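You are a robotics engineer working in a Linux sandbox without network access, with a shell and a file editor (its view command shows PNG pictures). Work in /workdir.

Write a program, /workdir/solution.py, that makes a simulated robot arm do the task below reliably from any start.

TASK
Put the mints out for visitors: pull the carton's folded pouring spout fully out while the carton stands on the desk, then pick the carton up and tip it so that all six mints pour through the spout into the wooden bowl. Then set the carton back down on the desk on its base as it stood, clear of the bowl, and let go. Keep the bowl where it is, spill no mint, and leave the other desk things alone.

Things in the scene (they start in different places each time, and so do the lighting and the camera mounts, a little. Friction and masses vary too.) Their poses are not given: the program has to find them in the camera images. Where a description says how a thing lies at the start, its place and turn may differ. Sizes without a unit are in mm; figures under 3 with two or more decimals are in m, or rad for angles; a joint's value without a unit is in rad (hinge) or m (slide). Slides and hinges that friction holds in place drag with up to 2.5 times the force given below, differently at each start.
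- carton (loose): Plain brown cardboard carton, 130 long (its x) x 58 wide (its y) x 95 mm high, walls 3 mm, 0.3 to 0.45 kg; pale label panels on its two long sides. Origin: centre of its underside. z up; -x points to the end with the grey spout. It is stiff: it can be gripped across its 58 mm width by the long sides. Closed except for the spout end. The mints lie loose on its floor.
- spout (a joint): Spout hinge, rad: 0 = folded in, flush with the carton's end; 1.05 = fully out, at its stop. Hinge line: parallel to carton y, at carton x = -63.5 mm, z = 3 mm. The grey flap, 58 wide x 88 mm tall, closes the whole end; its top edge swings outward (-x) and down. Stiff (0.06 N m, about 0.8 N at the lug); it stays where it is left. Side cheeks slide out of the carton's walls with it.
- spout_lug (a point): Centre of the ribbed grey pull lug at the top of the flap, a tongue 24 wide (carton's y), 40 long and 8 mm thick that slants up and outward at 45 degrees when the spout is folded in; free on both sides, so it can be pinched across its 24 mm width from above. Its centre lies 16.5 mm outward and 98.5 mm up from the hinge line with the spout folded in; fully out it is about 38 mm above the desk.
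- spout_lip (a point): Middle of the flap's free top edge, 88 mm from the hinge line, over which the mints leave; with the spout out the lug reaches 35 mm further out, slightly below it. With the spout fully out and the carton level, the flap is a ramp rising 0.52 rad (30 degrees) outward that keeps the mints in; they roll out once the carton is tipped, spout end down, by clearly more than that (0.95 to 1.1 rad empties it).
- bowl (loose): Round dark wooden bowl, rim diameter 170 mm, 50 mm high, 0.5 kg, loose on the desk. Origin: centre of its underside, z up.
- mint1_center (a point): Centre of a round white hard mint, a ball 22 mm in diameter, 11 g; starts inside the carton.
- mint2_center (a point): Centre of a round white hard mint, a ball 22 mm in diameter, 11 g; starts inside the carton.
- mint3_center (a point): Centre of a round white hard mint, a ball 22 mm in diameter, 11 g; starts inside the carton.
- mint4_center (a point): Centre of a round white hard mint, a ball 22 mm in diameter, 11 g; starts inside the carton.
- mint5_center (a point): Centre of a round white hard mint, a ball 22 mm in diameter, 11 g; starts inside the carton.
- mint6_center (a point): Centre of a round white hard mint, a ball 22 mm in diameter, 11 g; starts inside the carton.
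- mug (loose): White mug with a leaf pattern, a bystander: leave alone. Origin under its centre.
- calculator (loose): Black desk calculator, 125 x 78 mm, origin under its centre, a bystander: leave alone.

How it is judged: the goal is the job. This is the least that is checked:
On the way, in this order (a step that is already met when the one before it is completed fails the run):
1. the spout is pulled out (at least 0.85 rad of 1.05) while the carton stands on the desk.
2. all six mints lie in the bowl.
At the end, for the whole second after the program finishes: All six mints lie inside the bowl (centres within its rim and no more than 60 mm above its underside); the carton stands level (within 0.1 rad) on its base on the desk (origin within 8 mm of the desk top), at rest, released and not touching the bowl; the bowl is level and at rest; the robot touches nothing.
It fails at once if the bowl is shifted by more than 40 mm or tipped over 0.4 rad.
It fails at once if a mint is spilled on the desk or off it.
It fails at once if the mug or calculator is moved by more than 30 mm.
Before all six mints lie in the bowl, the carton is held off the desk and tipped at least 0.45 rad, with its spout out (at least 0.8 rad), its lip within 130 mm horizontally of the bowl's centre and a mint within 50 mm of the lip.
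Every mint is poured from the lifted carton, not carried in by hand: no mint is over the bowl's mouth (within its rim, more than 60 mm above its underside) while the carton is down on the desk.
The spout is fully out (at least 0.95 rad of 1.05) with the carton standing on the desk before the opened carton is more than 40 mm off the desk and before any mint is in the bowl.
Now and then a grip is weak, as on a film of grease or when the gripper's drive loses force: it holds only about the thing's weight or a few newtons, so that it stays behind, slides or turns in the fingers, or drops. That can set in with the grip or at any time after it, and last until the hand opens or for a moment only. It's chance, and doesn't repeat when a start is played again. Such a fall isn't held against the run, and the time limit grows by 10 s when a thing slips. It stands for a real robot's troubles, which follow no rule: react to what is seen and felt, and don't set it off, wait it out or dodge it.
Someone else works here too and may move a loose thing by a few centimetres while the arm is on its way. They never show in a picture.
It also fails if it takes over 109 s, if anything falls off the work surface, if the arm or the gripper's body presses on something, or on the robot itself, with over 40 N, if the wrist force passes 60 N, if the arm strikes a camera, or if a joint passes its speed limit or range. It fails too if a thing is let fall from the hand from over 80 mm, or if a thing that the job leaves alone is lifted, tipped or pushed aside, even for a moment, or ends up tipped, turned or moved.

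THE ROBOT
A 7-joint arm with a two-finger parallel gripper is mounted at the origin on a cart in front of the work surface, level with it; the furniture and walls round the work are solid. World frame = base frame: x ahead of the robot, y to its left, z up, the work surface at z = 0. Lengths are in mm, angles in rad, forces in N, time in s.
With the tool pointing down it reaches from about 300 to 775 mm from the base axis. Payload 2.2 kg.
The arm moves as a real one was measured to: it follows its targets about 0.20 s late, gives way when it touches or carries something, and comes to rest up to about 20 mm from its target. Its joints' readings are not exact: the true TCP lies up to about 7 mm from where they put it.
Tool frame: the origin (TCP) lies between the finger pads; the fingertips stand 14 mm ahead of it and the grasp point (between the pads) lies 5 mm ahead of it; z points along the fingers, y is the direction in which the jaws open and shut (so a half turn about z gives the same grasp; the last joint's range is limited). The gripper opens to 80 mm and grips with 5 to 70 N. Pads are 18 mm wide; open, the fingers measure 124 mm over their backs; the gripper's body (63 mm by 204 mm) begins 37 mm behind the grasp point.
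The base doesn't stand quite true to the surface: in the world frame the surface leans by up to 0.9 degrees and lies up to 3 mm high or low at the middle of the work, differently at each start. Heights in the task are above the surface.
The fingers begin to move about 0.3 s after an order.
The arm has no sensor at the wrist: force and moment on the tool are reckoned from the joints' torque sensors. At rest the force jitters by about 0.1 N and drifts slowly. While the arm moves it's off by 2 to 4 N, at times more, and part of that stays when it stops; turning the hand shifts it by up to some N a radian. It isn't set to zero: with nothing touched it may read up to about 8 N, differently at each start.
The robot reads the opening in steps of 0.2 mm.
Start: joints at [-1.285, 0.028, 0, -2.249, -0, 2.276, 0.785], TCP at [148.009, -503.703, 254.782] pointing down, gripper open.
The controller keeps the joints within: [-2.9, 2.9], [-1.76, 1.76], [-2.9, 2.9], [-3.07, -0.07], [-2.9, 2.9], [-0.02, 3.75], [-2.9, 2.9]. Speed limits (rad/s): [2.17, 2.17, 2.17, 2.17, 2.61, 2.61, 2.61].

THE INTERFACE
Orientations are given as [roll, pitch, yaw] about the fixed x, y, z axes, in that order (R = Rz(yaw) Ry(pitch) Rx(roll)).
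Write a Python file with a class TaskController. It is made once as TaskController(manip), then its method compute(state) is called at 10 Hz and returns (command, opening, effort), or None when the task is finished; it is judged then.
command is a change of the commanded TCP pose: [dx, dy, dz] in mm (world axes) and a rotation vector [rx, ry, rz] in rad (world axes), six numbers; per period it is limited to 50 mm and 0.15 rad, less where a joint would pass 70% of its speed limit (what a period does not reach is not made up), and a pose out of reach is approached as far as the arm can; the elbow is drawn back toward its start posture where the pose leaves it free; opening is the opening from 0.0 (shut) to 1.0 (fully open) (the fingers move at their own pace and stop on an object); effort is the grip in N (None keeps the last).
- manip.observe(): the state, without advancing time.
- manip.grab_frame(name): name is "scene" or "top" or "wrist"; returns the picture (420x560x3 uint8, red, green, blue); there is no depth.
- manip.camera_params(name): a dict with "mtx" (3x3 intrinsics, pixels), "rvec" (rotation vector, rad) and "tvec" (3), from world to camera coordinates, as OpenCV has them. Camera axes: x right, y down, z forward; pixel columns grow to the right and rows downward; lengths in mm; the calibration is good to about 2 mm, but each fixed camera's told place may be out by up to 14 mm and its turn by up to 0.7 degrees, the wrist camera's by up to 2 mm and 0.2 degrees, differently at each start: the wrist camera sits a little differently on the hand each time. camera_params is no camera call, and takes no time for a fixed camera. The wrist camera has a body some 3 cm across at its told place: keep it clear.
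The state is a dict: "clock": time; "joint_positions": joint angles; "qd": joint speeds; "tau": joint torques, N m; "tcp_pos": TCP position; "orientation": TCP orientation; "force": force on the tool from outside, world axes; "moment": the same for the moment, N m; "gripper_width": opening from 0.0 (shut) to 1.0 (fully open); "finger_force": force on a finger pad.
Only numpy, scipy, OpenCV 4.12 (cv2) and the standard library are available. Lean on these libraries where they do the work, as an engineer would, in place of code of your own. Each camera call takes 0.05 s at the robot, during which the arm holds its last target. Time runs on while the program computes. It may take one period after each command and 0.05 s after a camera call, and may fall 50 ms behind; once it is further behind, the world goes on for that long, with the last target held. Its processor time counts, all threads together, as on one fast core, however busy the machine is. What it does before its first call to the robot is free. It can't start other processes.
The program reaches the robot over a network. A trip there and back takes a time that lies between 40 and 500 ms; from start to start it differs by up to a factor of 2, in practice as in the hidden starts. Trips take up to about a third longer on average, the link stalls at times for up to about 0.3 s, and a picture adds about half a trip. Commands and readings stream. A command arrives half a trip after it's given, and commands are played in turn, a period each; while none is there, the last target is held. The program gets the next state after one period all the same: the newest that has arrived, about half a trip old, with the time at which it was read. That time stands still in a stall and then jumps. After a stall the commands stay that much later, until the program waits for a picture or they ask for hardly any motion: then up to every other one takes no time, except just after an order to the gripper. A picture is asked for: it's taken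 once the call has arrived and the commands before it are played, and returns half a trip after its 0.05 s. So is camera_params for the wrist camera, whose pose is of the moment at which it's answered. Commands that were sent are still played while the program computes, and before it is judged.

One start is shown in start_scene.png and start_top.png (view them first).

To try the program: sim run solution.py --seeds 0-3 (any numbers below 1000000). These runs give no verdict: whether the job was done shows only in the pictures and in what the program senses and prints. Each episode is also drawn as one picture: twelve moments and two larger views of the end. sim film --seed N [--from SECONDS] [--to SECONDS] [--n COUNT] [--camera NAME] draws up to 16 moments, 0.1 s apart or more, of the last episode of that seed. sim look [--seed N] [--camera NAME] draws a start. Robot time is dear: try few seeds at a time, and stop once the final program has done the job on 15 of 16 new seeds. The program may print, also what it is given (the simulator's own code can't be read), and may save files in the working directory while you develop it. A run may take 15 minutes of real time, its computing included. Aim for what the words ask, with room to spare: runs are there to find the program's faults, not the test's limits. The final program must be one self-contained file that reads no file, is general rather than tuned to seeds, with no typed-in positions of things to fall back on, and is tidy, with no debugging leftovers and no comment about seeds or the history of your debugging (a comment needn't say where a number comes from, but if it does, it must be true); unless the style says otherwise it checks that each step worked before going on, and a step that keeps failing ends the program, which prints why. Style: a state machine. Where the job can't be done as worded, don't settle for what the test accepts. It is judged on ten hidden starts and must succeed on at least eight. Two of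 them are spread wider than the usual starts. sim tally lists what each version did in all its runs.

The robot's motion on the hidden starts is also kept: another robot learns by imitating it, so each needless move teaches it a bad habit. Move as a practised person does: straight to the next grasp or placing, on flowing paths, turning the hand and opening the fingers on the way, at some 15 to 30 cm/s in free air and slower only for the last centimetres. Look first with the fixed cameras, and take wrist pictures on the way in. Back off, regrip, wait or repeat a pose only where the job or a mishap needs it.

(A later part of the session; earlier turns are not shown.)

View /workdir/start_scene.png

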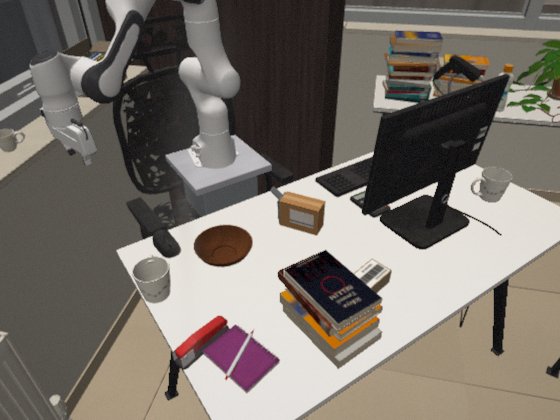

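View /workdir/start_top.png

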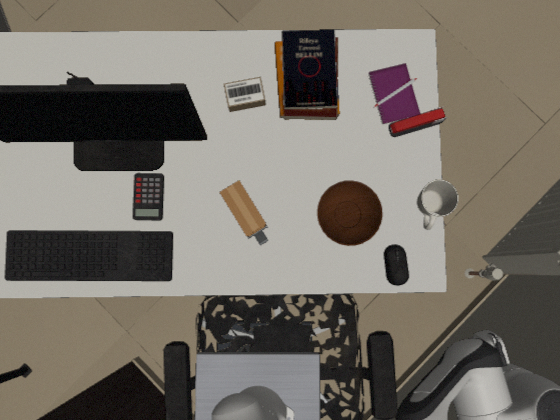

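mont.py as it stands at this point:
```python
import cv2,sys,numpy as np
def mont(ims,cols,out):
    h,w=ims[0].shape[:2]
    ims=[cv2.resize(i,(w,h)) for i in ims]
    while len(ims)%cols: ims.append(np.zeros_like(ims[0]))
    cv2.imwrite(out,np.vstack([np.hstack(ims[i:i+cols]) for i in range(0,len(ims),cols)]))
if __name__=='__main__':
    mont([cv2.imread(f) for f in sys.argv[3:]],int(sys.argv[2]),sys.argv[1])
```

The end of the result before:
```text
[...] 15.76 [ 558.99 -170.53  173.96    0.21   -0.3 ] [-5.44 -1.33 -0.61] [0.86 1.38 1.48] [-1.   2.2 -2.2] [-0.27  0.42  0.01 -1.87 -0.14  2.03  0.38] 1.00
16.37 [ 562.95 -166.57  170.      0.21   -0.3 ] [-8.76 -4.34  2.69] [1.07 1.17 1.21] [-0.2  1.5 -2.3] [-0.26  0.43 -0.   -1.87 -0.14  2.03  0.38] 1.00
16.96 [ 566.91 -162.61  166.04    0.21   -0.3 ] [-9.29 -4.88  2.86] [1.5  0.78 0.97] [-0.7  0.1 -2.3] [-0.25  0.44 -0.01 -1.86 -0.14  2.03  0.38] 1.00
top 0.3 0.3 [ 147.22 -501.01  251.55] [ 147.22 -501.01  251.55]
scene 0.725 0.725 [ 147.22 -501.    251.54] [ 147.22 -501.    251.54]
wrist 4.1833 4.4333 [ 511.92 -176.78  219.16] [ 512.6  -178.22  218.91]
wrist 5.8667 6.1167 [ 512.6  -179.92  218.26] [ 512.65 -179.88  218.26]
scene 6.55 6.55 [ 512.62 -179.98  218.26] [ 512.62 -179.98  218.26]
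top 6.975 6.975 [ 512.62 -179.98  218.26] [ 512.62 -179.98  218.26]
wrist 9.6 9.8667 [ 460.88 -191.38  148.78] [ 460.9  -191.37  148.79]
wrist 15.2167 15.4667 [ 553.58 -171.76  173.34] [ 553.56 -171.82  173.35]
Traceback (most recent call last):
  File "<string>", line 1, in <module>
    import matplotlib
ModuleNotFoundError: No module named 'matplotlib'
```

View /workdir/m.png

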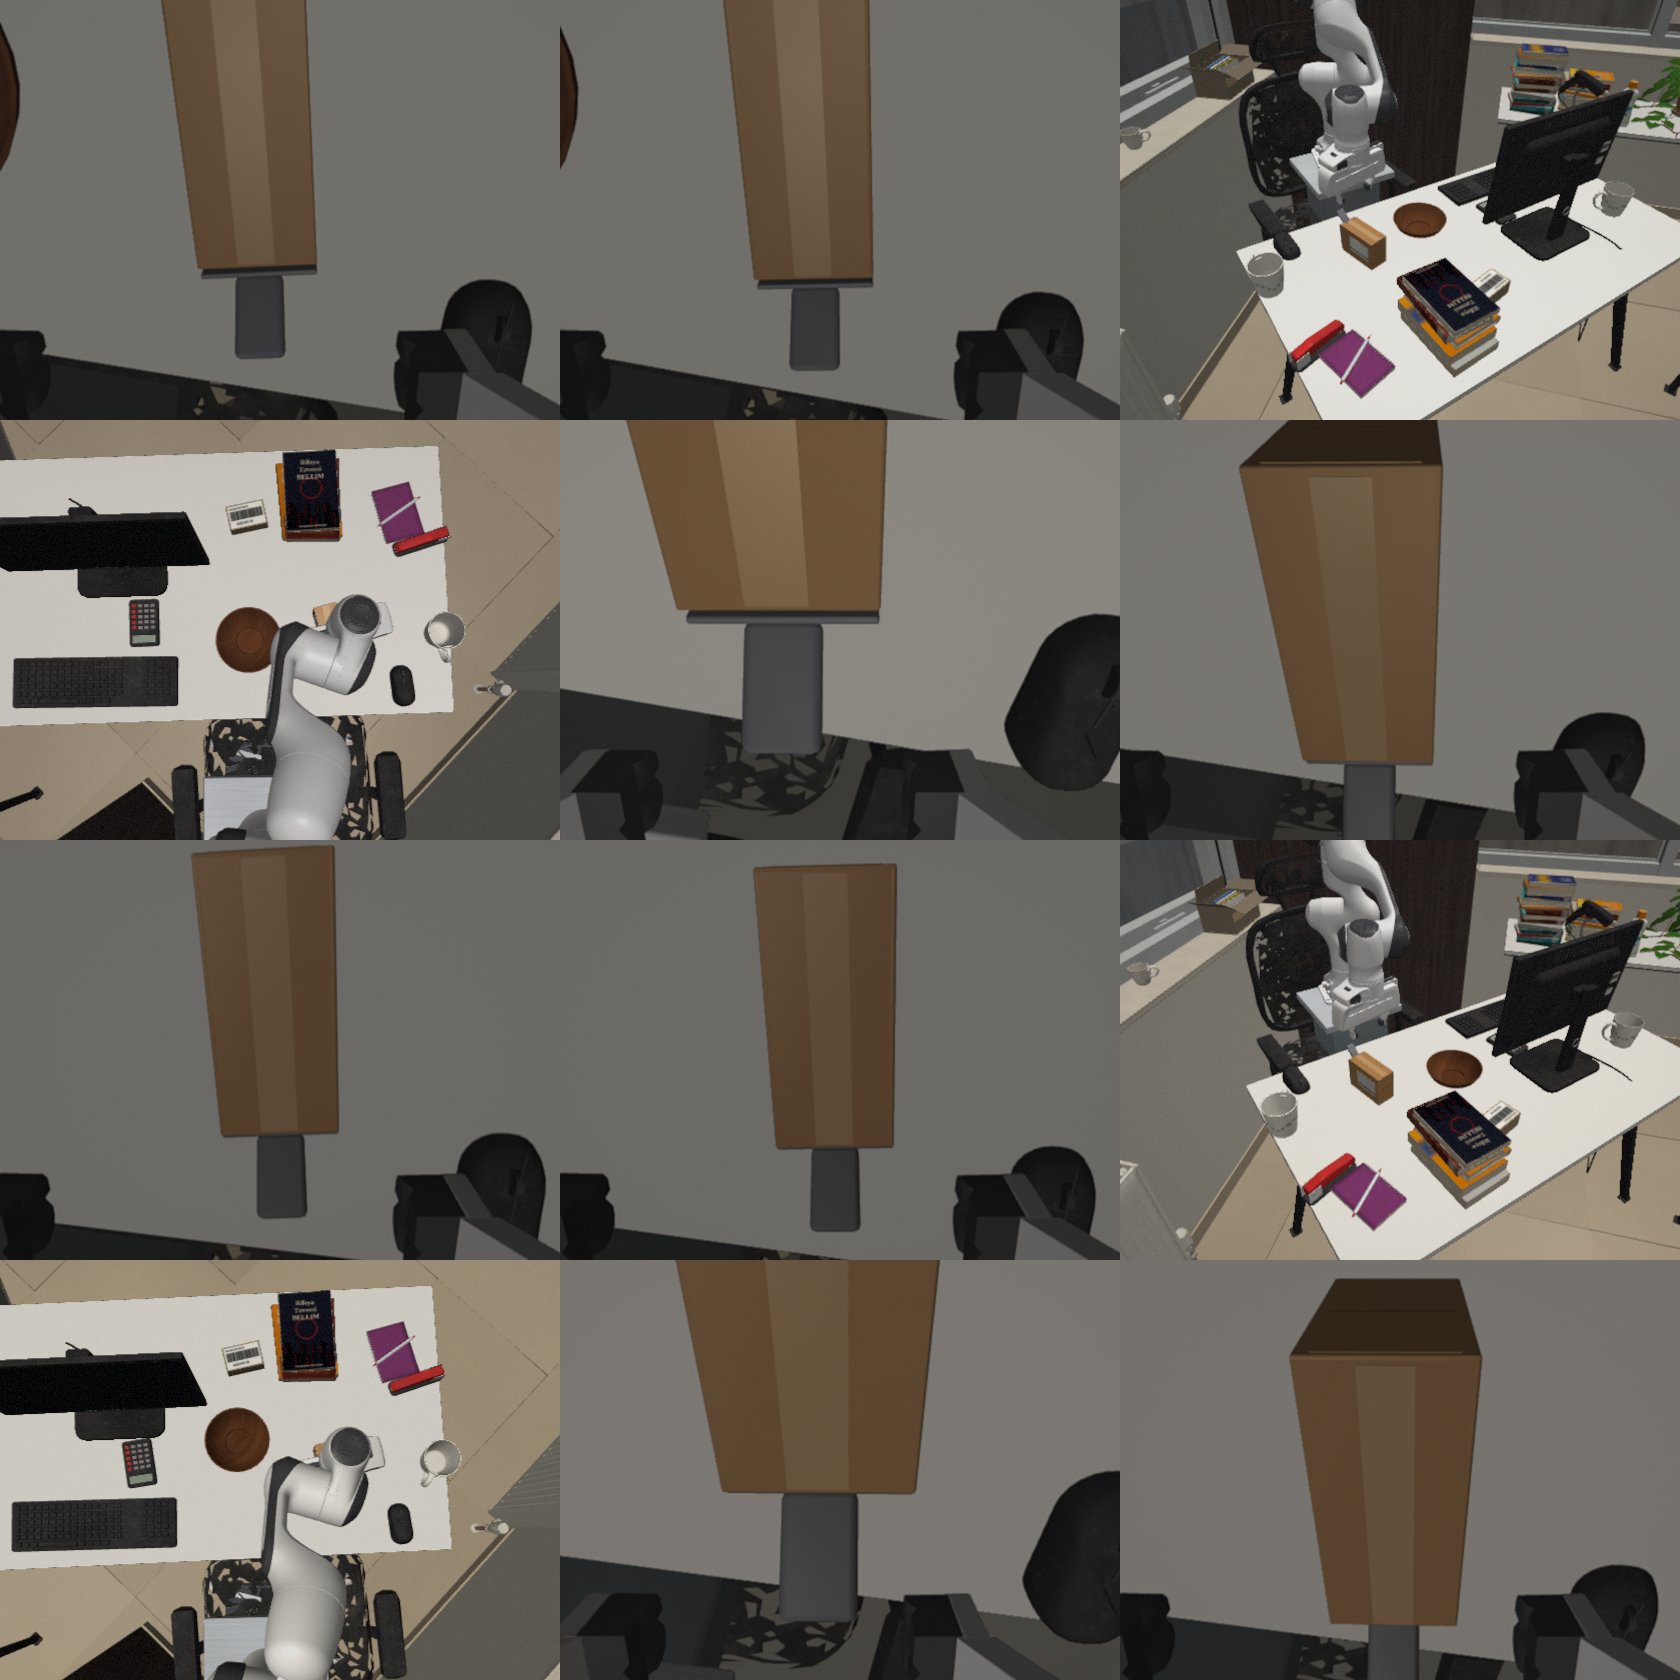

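```bash
cd /workdir; cat > a4.py <<'E'
import pickle,glob,cv2,numpy as np
from mont import mont
def feats(im):
    f=cv2.GaussianBlur(im.astype('f4'),(0,0),1.)
    s=f[::4,::4].reshape(-1,3); g=s[np.ptp(s,axis=1)<.22*s.max(1)]; v=g.sum(1); desk=np.median(g[v>.85*np.percentile(v,90)],0)
    n=f/desk; c=n[...,0]-n[...,2]
    return n,c,c/(n[...,0]+1e-3),(n[...,1]-n[...,2])/np.maximum(c,1e-3)
L=[('top%d'%i,cv2.imread('pics/look_%d.png'%i)[...,::-1]) for i in list(range(1,13))+list(range(15,45))]
L+=[('scene',pickle.load(open(f,'rb'))['scene'][0]) for f in sorted(glob.glob('d/p_*'))]
for f in sorted(glob.glob('d/q_*')): L+=[(x[0],x[1]) for x in pickle.load(open(f,'rb'))[1] if x[0]=='wrist']
L+=[('wfloor',pickle.load(open(f,'rb'))['wrist'][0]) for f in sorted(glob.glob('d/p_*'))]
for nm,im in L:
    n,c,s,h=feats(im)
    m=((s>.17)&(c>.07)).astype('u1')
    k,lab,st,ce=cv2.connectedComponentsWithStats(m)
    o=nm
    for i in range(1,k):
        if st[i,4]>500 and (nm[0]=='w' or (170<ce[i,0]<420 and 135<ce[i,1]<270)):
            e=cv2.erode((lab==i).astype('u1'),np.ones((3,3)))>0
            o+=' | A%d'%st[i,4]+''.join(' %s %.2f-%.2f'%(t,*np.percentile(a[e],[3,97])) for t,a in (('s',s),('h',h),('R',n[...,0])))
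    if nm[0]!='w': o+=' floor %.2f %.2f'%((s[330,100],h[330,100]) if nm[0]=='t' else (s[400,120],h[400,120]))
    print(o)
E
python3 a4.py
```

```text
top1 | A1370 s 0.34-0.43 h 0.49-0.53 R 0.63-0.94 | A3405 s 0.55-0.67 h 0.36-0.42 R 0.27-0.40 floor 0.18 0.60
top2 | A3341 s 0.58-0.71 h 0.33-0.41 R 0.24-0.37 | A1375 s 0.39-0.47 h 0.45-0.49 R 0.62-0.93 floor 0.21 0.56
top3 | A3257 s 0.55-0.71 h 0.35-0.41 R 0.21-0.42 | A1324 s 0.39-0.49 h 0.50-0.54 R 0.69-0.89 floor 0.18 0.62
top4 | A1320 s 0.31-0.38 h 0.49-0.53 R 0.72-1.02 | A3356 s 0.53-0.65 h 0.33-0.39 R 0.30-0.45 floor 0.17 0.58
top5 | A1421 s 0.36-0.47 h 0.50-0.59 R 0.69-1.12 | A3418 s 0.55-0.68 h 0.33-0.38 R 0.33-0.42 floor 0.18 0.59
top6 | A1403 s 0.34-0.49 h 0.50-0.73 R 0.47-1.12 | A3229 s 0.57-0.71 h 0.36-0.42 R 0.30-0.39 floor 0.18 0.63
top7 | A3186 s 0.27-0.38 h 0.30-0.37 R 0.38-0.47 | A1285 s 0.30-0.36 h 0.49-0.54 R 0.73-1.11 floor 0.17 0.58
top8 | A3429 s 0.56-0.70 h 0.35-0.40 R 0.33-0.44 | A1437 s 0.32-0.46 h 0.50-0.64 R 0.40-1.11 floor 0.18 0.62
top9 | A64828 s 0.19-0.30 h 0.57-0.71 R 0.36-0.82 | A3240 s 0.59-0.74 h 0.32-0.38 R 0.31-0.42 | A1370 s 0.39-0.49 h 0.48-0.58 R 0.87-1.11 floor 0.20 0.62
top10 | A3184 s 0.56-0.71 h 0.32-0.37 R 0.28-0.39 | A1379 s 0.32-0.44 h 0.50-0.63 R 0.48-1.11 floor 0.18 0.58
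top11 | A1258 s 0.34-0.41 h 0.48-0.53 R 0.74-0.91 | A3146 s 0.41-0.65 h 0.28-0.37 R 0.26-0.38 floor 0.19 0.61
top12 | A3363 s 0.55-0.71 h 0.36-0.43 R 0.21-0.42 | A1298 s 0.40-0.49 h 0.49-0.54 R 0.71-0.84 floor 0.18 0.61
top15 | A3214 s 0.55-0.69 h 0.36-0.44 R 0.27-0.38 | A1294 s 0.29-0.39 h 0.50-0.63 R 0.74-1.11 floor 0.18 0.61
top16 | A1267 s 0.32-0.39 h 0.49-0.54 R 0.89-1.02 | A3399 s 0.34-0.45 h 0.28-0.33 R 0.39-0.48 floor 0.17 0.60
top17 | A3358 s 0.56-0.70 h 0.39-0.45 R 0.23-0.37 | A1362 s 0.36-0.46 h 0.49-0.54 R 0.62-0.92 floor 0.19 0.60
top18 | A3275 s 0.30-0.38 h 0.26-0.32 R 0.39-0.46 | A1329 s 0.24-0.40 h 0.51-0.85 R 0.86-1.12 floor 0.17 0.61
top19 | A3304 s 0.56-0.68 h 0.35-0.39 R 0.32-0.44 | A1302 s 0.37-0.44 h 0.50-0.54 R 0.79-1.08 floor 0.18 0.63
top20 | A3373 s 0.34-0.45 h 0.28-0.36 R 0.39-0.48 | A1447 s 0.35-0.47 h 0.45-0.50 R 0.64-1.06 floor 0.24 0.70
top21 | A3228 s 0.54-0.68 h 0.34-0.40 R 0.27-0.41 | A1331 s 0.35-0.44 h 0.49-0.54 R 0.62-0.92 floor 0.18 0.61
top22 | A3149 s 0.30-0.44 h 0.24-0.31 R 0.34-0.44 | A1283 s 0.36-0.44 h 0.49-0.53 R 0.91-1.07 floor 0.20 0.63
top23 | A1255 s 0.38-0.47 h 0.49-0.54 R 0.75-0.85 | A2280 s 0.18-0.44 h 0.28-0.37 R 0.40-0.50 floor 0.17 0.61
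top24 | A3184 s 0.41-0.58 h 0.30-0.37 R 0.29-0.43 | A1238 s 0.34-0.41 h 0.49-0.54 R 0.99-1.11 floor 0.17 0.62
top25 | A3265 s 0.57-0.73 h 0.36-0.42 R 0.31-0.40 | A1322 s 0.35-0.46 h 0.49-0.62 R 0.81-1.12 floor 0.17 0.60
top26 | A3224 s 0.53-0.67 h 0.33-0.40 R 0.22-0.42 | A1359 s 0.38-0.47 h 0.49-0.54 R 0.40-0.85 floor 0.18 0.59
top27 | A3355 s 0.34-0.66 h 0.27-0.36 R 0.31-0.43 | A1298 s 0.23-0.39 h 0.56-0.93 R 0.97-1.11 floor 0.17 0.60
top28 | A1245 s 0.37-0.46 h 0.47-0.52 R 0.83-1.00 | A3162 s 0.31-0.42 h 0.29-0.36 R 0.35-0.47 floor 0.17 0.60
top29 | A3212 s 0.35-0.48 h 0.30-0.36 R 0.33-0.40 | A1287 s 0.29-0.39 h 0.50-0.62 R 0.97-1.11 floor 0.18 0.60
top30 | A1222 s 0.38-0.46 h 0.50-0.54 R 0.81-0.93 | A3297 s 0.55-0.69 h 0.35-0.40 R 0.28-0.43 floor 0.20 0.63
top31 | A1354 s 0.31-0.45 h 0.51-0.56 R 0.33-0.97 | A3442 s 0.55-0.69 h 0.36-0.43 R 0.25-0.42 floor 0.13 0.73
top32 | A1325 s 0.40-0.49 h 0.48-0.52 R 0.66-0.94 | A3278 s 0.57-0.72 h 0.35-0.41 R 0.27-0.37 floor 0.22 0.61
top33 | A1283 s 0.36-0.43 h 0.48-0.54 R 0.68-0.85 | A3270 s 0.49-0.67 h 0.29-0.36 R 0.24-0.45 floor 0.17 0.62
top34 | A3237 s 0.58-0.74 h 0.35-0.42 R 0.27-0.39 | A1333 s 0.26-0.41 h 0.52-0.81 R 0.68-1.12 floor 0.18 0.61
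top35 | A3308 s 0.57-0.72 h 0.36-0.42 R 0.32-0.41 | A1262 s 0.28-0.42 h 0.51-0.71 R 1.01-1.11 floor 0.18 0.60
top36 | A1269 s 0.34-0.44 h 0.51-0.57 R 0.64-0.90 | A3335 s 0.53-0.67 h 0.37-0.43 R 0.25-0.43 floor 0.12 0.67
top37 | A3202 s 0.26-0.35 h 0.24-0.31 R 0.38-0.47 | A1415 s 0.32-0.42 h 0.47-0.52 R 0.69-1.10 floor 0.19 0.64
top38 | A3256 s 0.21-0.35 h 0.27-0.33 R 0.39-0.48 | A1394 s 0.32-0.43 h 0.47-0.52 R 0.60-1.01 floor 0.17 0.61
top39 | A3289 s 0.40-0.48 h 0.28-0.32 R 0.44-0.50 | A1310 s 0.37-0.47 h 0.48-0.60 R 0.96-1.11 floor 0.18 0.58
top40 | A3322 s 0.56-0.70 h 0.38-0.43 R 0.32-0.44 | A1334 s 0.36-0.44 h 0.50-0.55 R 0.77-1.09 floor 0.17 0.61
top41 | A1345 s 0.34-0.43 h 0.49-0.56 R 0.74-1.11 | A3412 s 0.35-0.49 h 0.30-0.36 R 0.38-0.47 floor 0.17 0.60
top42 | A3282 s 0.56-0.68 h 0.31-0.36 R 0.31-0.40 | A1305 s 0.34-0.47 h 0.49-0.66 R 0.97-1.11 floor 0.18 0.61
top43 | A1277 s 0.35-0.42 h 0.49-0.54 R 0.92-1.05 | A3350 s 0.33-0.46 h 0.29-0.36 R 0.36-0.46 floor 0.18 0.59
top44 | A1215 s 0.25-0.32 h 0.46-0.51 R 0.85-0.95 | A3234 s 0.27-0.44 h 0.31-0.38 R 0.34-0.44 floor 0.18 0.60
scene | A1423 s 0.42-0.53 h 0.49-0.53 R 0.44-0.85 | A1692 s 0.55-0.67 h 0.36-0.41 R 0.28-0.40 floor 0.21 0.58
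scene | A1628 s 0.52-0.68 h 0.34-0.40 R 0.24-0.45 | A1398 s 0.42-0.53 h 0.48-0.54 R 0.37-0.84 floor 0.19 0.61
scene | A1425 s 0.53-0.65 h 0.35-0.39 R 0.32-0.44 | A1399 s 0.40-0.52 h 0.49-0.54 R 0.34-0.84 floor 0.20 0.63
scene | A1082 s 0.30-0.44 h 0.47-0.53 R 0.46-0.86 | A1878 s 0.26-0.37 h 0.31-0.36 R 0.39-0.48 floor 0.20 0.63
scene | A1689 s 0.57-0.69 h 0.37-0.42 R 0.30-0.42 floor 0.19 0.62
scene | A1199 s 0.29-0.50 h 0.44-0.55 R 0.40-0.98 | A1971 s 0.35-0.46 h 0.28-0.32 R 0.42-0.49 floor 0.20 0.60
scene | A1689 s 0.41-0.54 h 0.31-0.35 R 0.39-0.50 floor 0.21 0.59
scene | A1181 s 0.30-0.48 h 0.46-0.54 R 0.39-0.88 | A1801 s 0.34-0.44 h 0.33-0.38 R 0.38-0.47 floor 0.19 0.61
wrist | A35269 s 0.30-0.43 h 0.48-0.52 R 0.80-1.04 | A1802 s 0.48-0.56 h 0.31-0.37 R 0.29-0.48
wrist | A37036 s 0.29-0.43 h 0.49-0.54 R 0.79-1.05 | A1568 s 0.48-0.56 h 0.31-0.37 R 0.28-0.48
wrist | A44318 s 0.32-0.45 h 0.49-0.53 R 0.75-0.95
wrist | A57445 s 0.34-0.45 h 0.48-0.54 R 0.35-0.92
wrist | A37311 s 0.36-0.47 h 0.49-0.53 R 0.76-0.91
wrist | A36958 s 0.37-0.47 h 0.48-0.53 R 0.76-0.91
wrist | A53305 s 0.37-0.46 h 0.49-0.53 R 0.75-0.86
wrist | A55024 s 0.38-0.47 h 0.49-0.53 R 0.41-0.84
wfloor | A97167 s 0.18-0.19 h 0.57-0.62 R 0.86-0.90 | A1216 s 0.18-0.18 h 0.57-0.61 R 0.86-0.90 | A733 s 0.18-0.19 h 0.57-0.61 R 0.83-0.88
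wfloor
wfloor
wfloor
wfloor
wfloor
wfloor
wfloor
```

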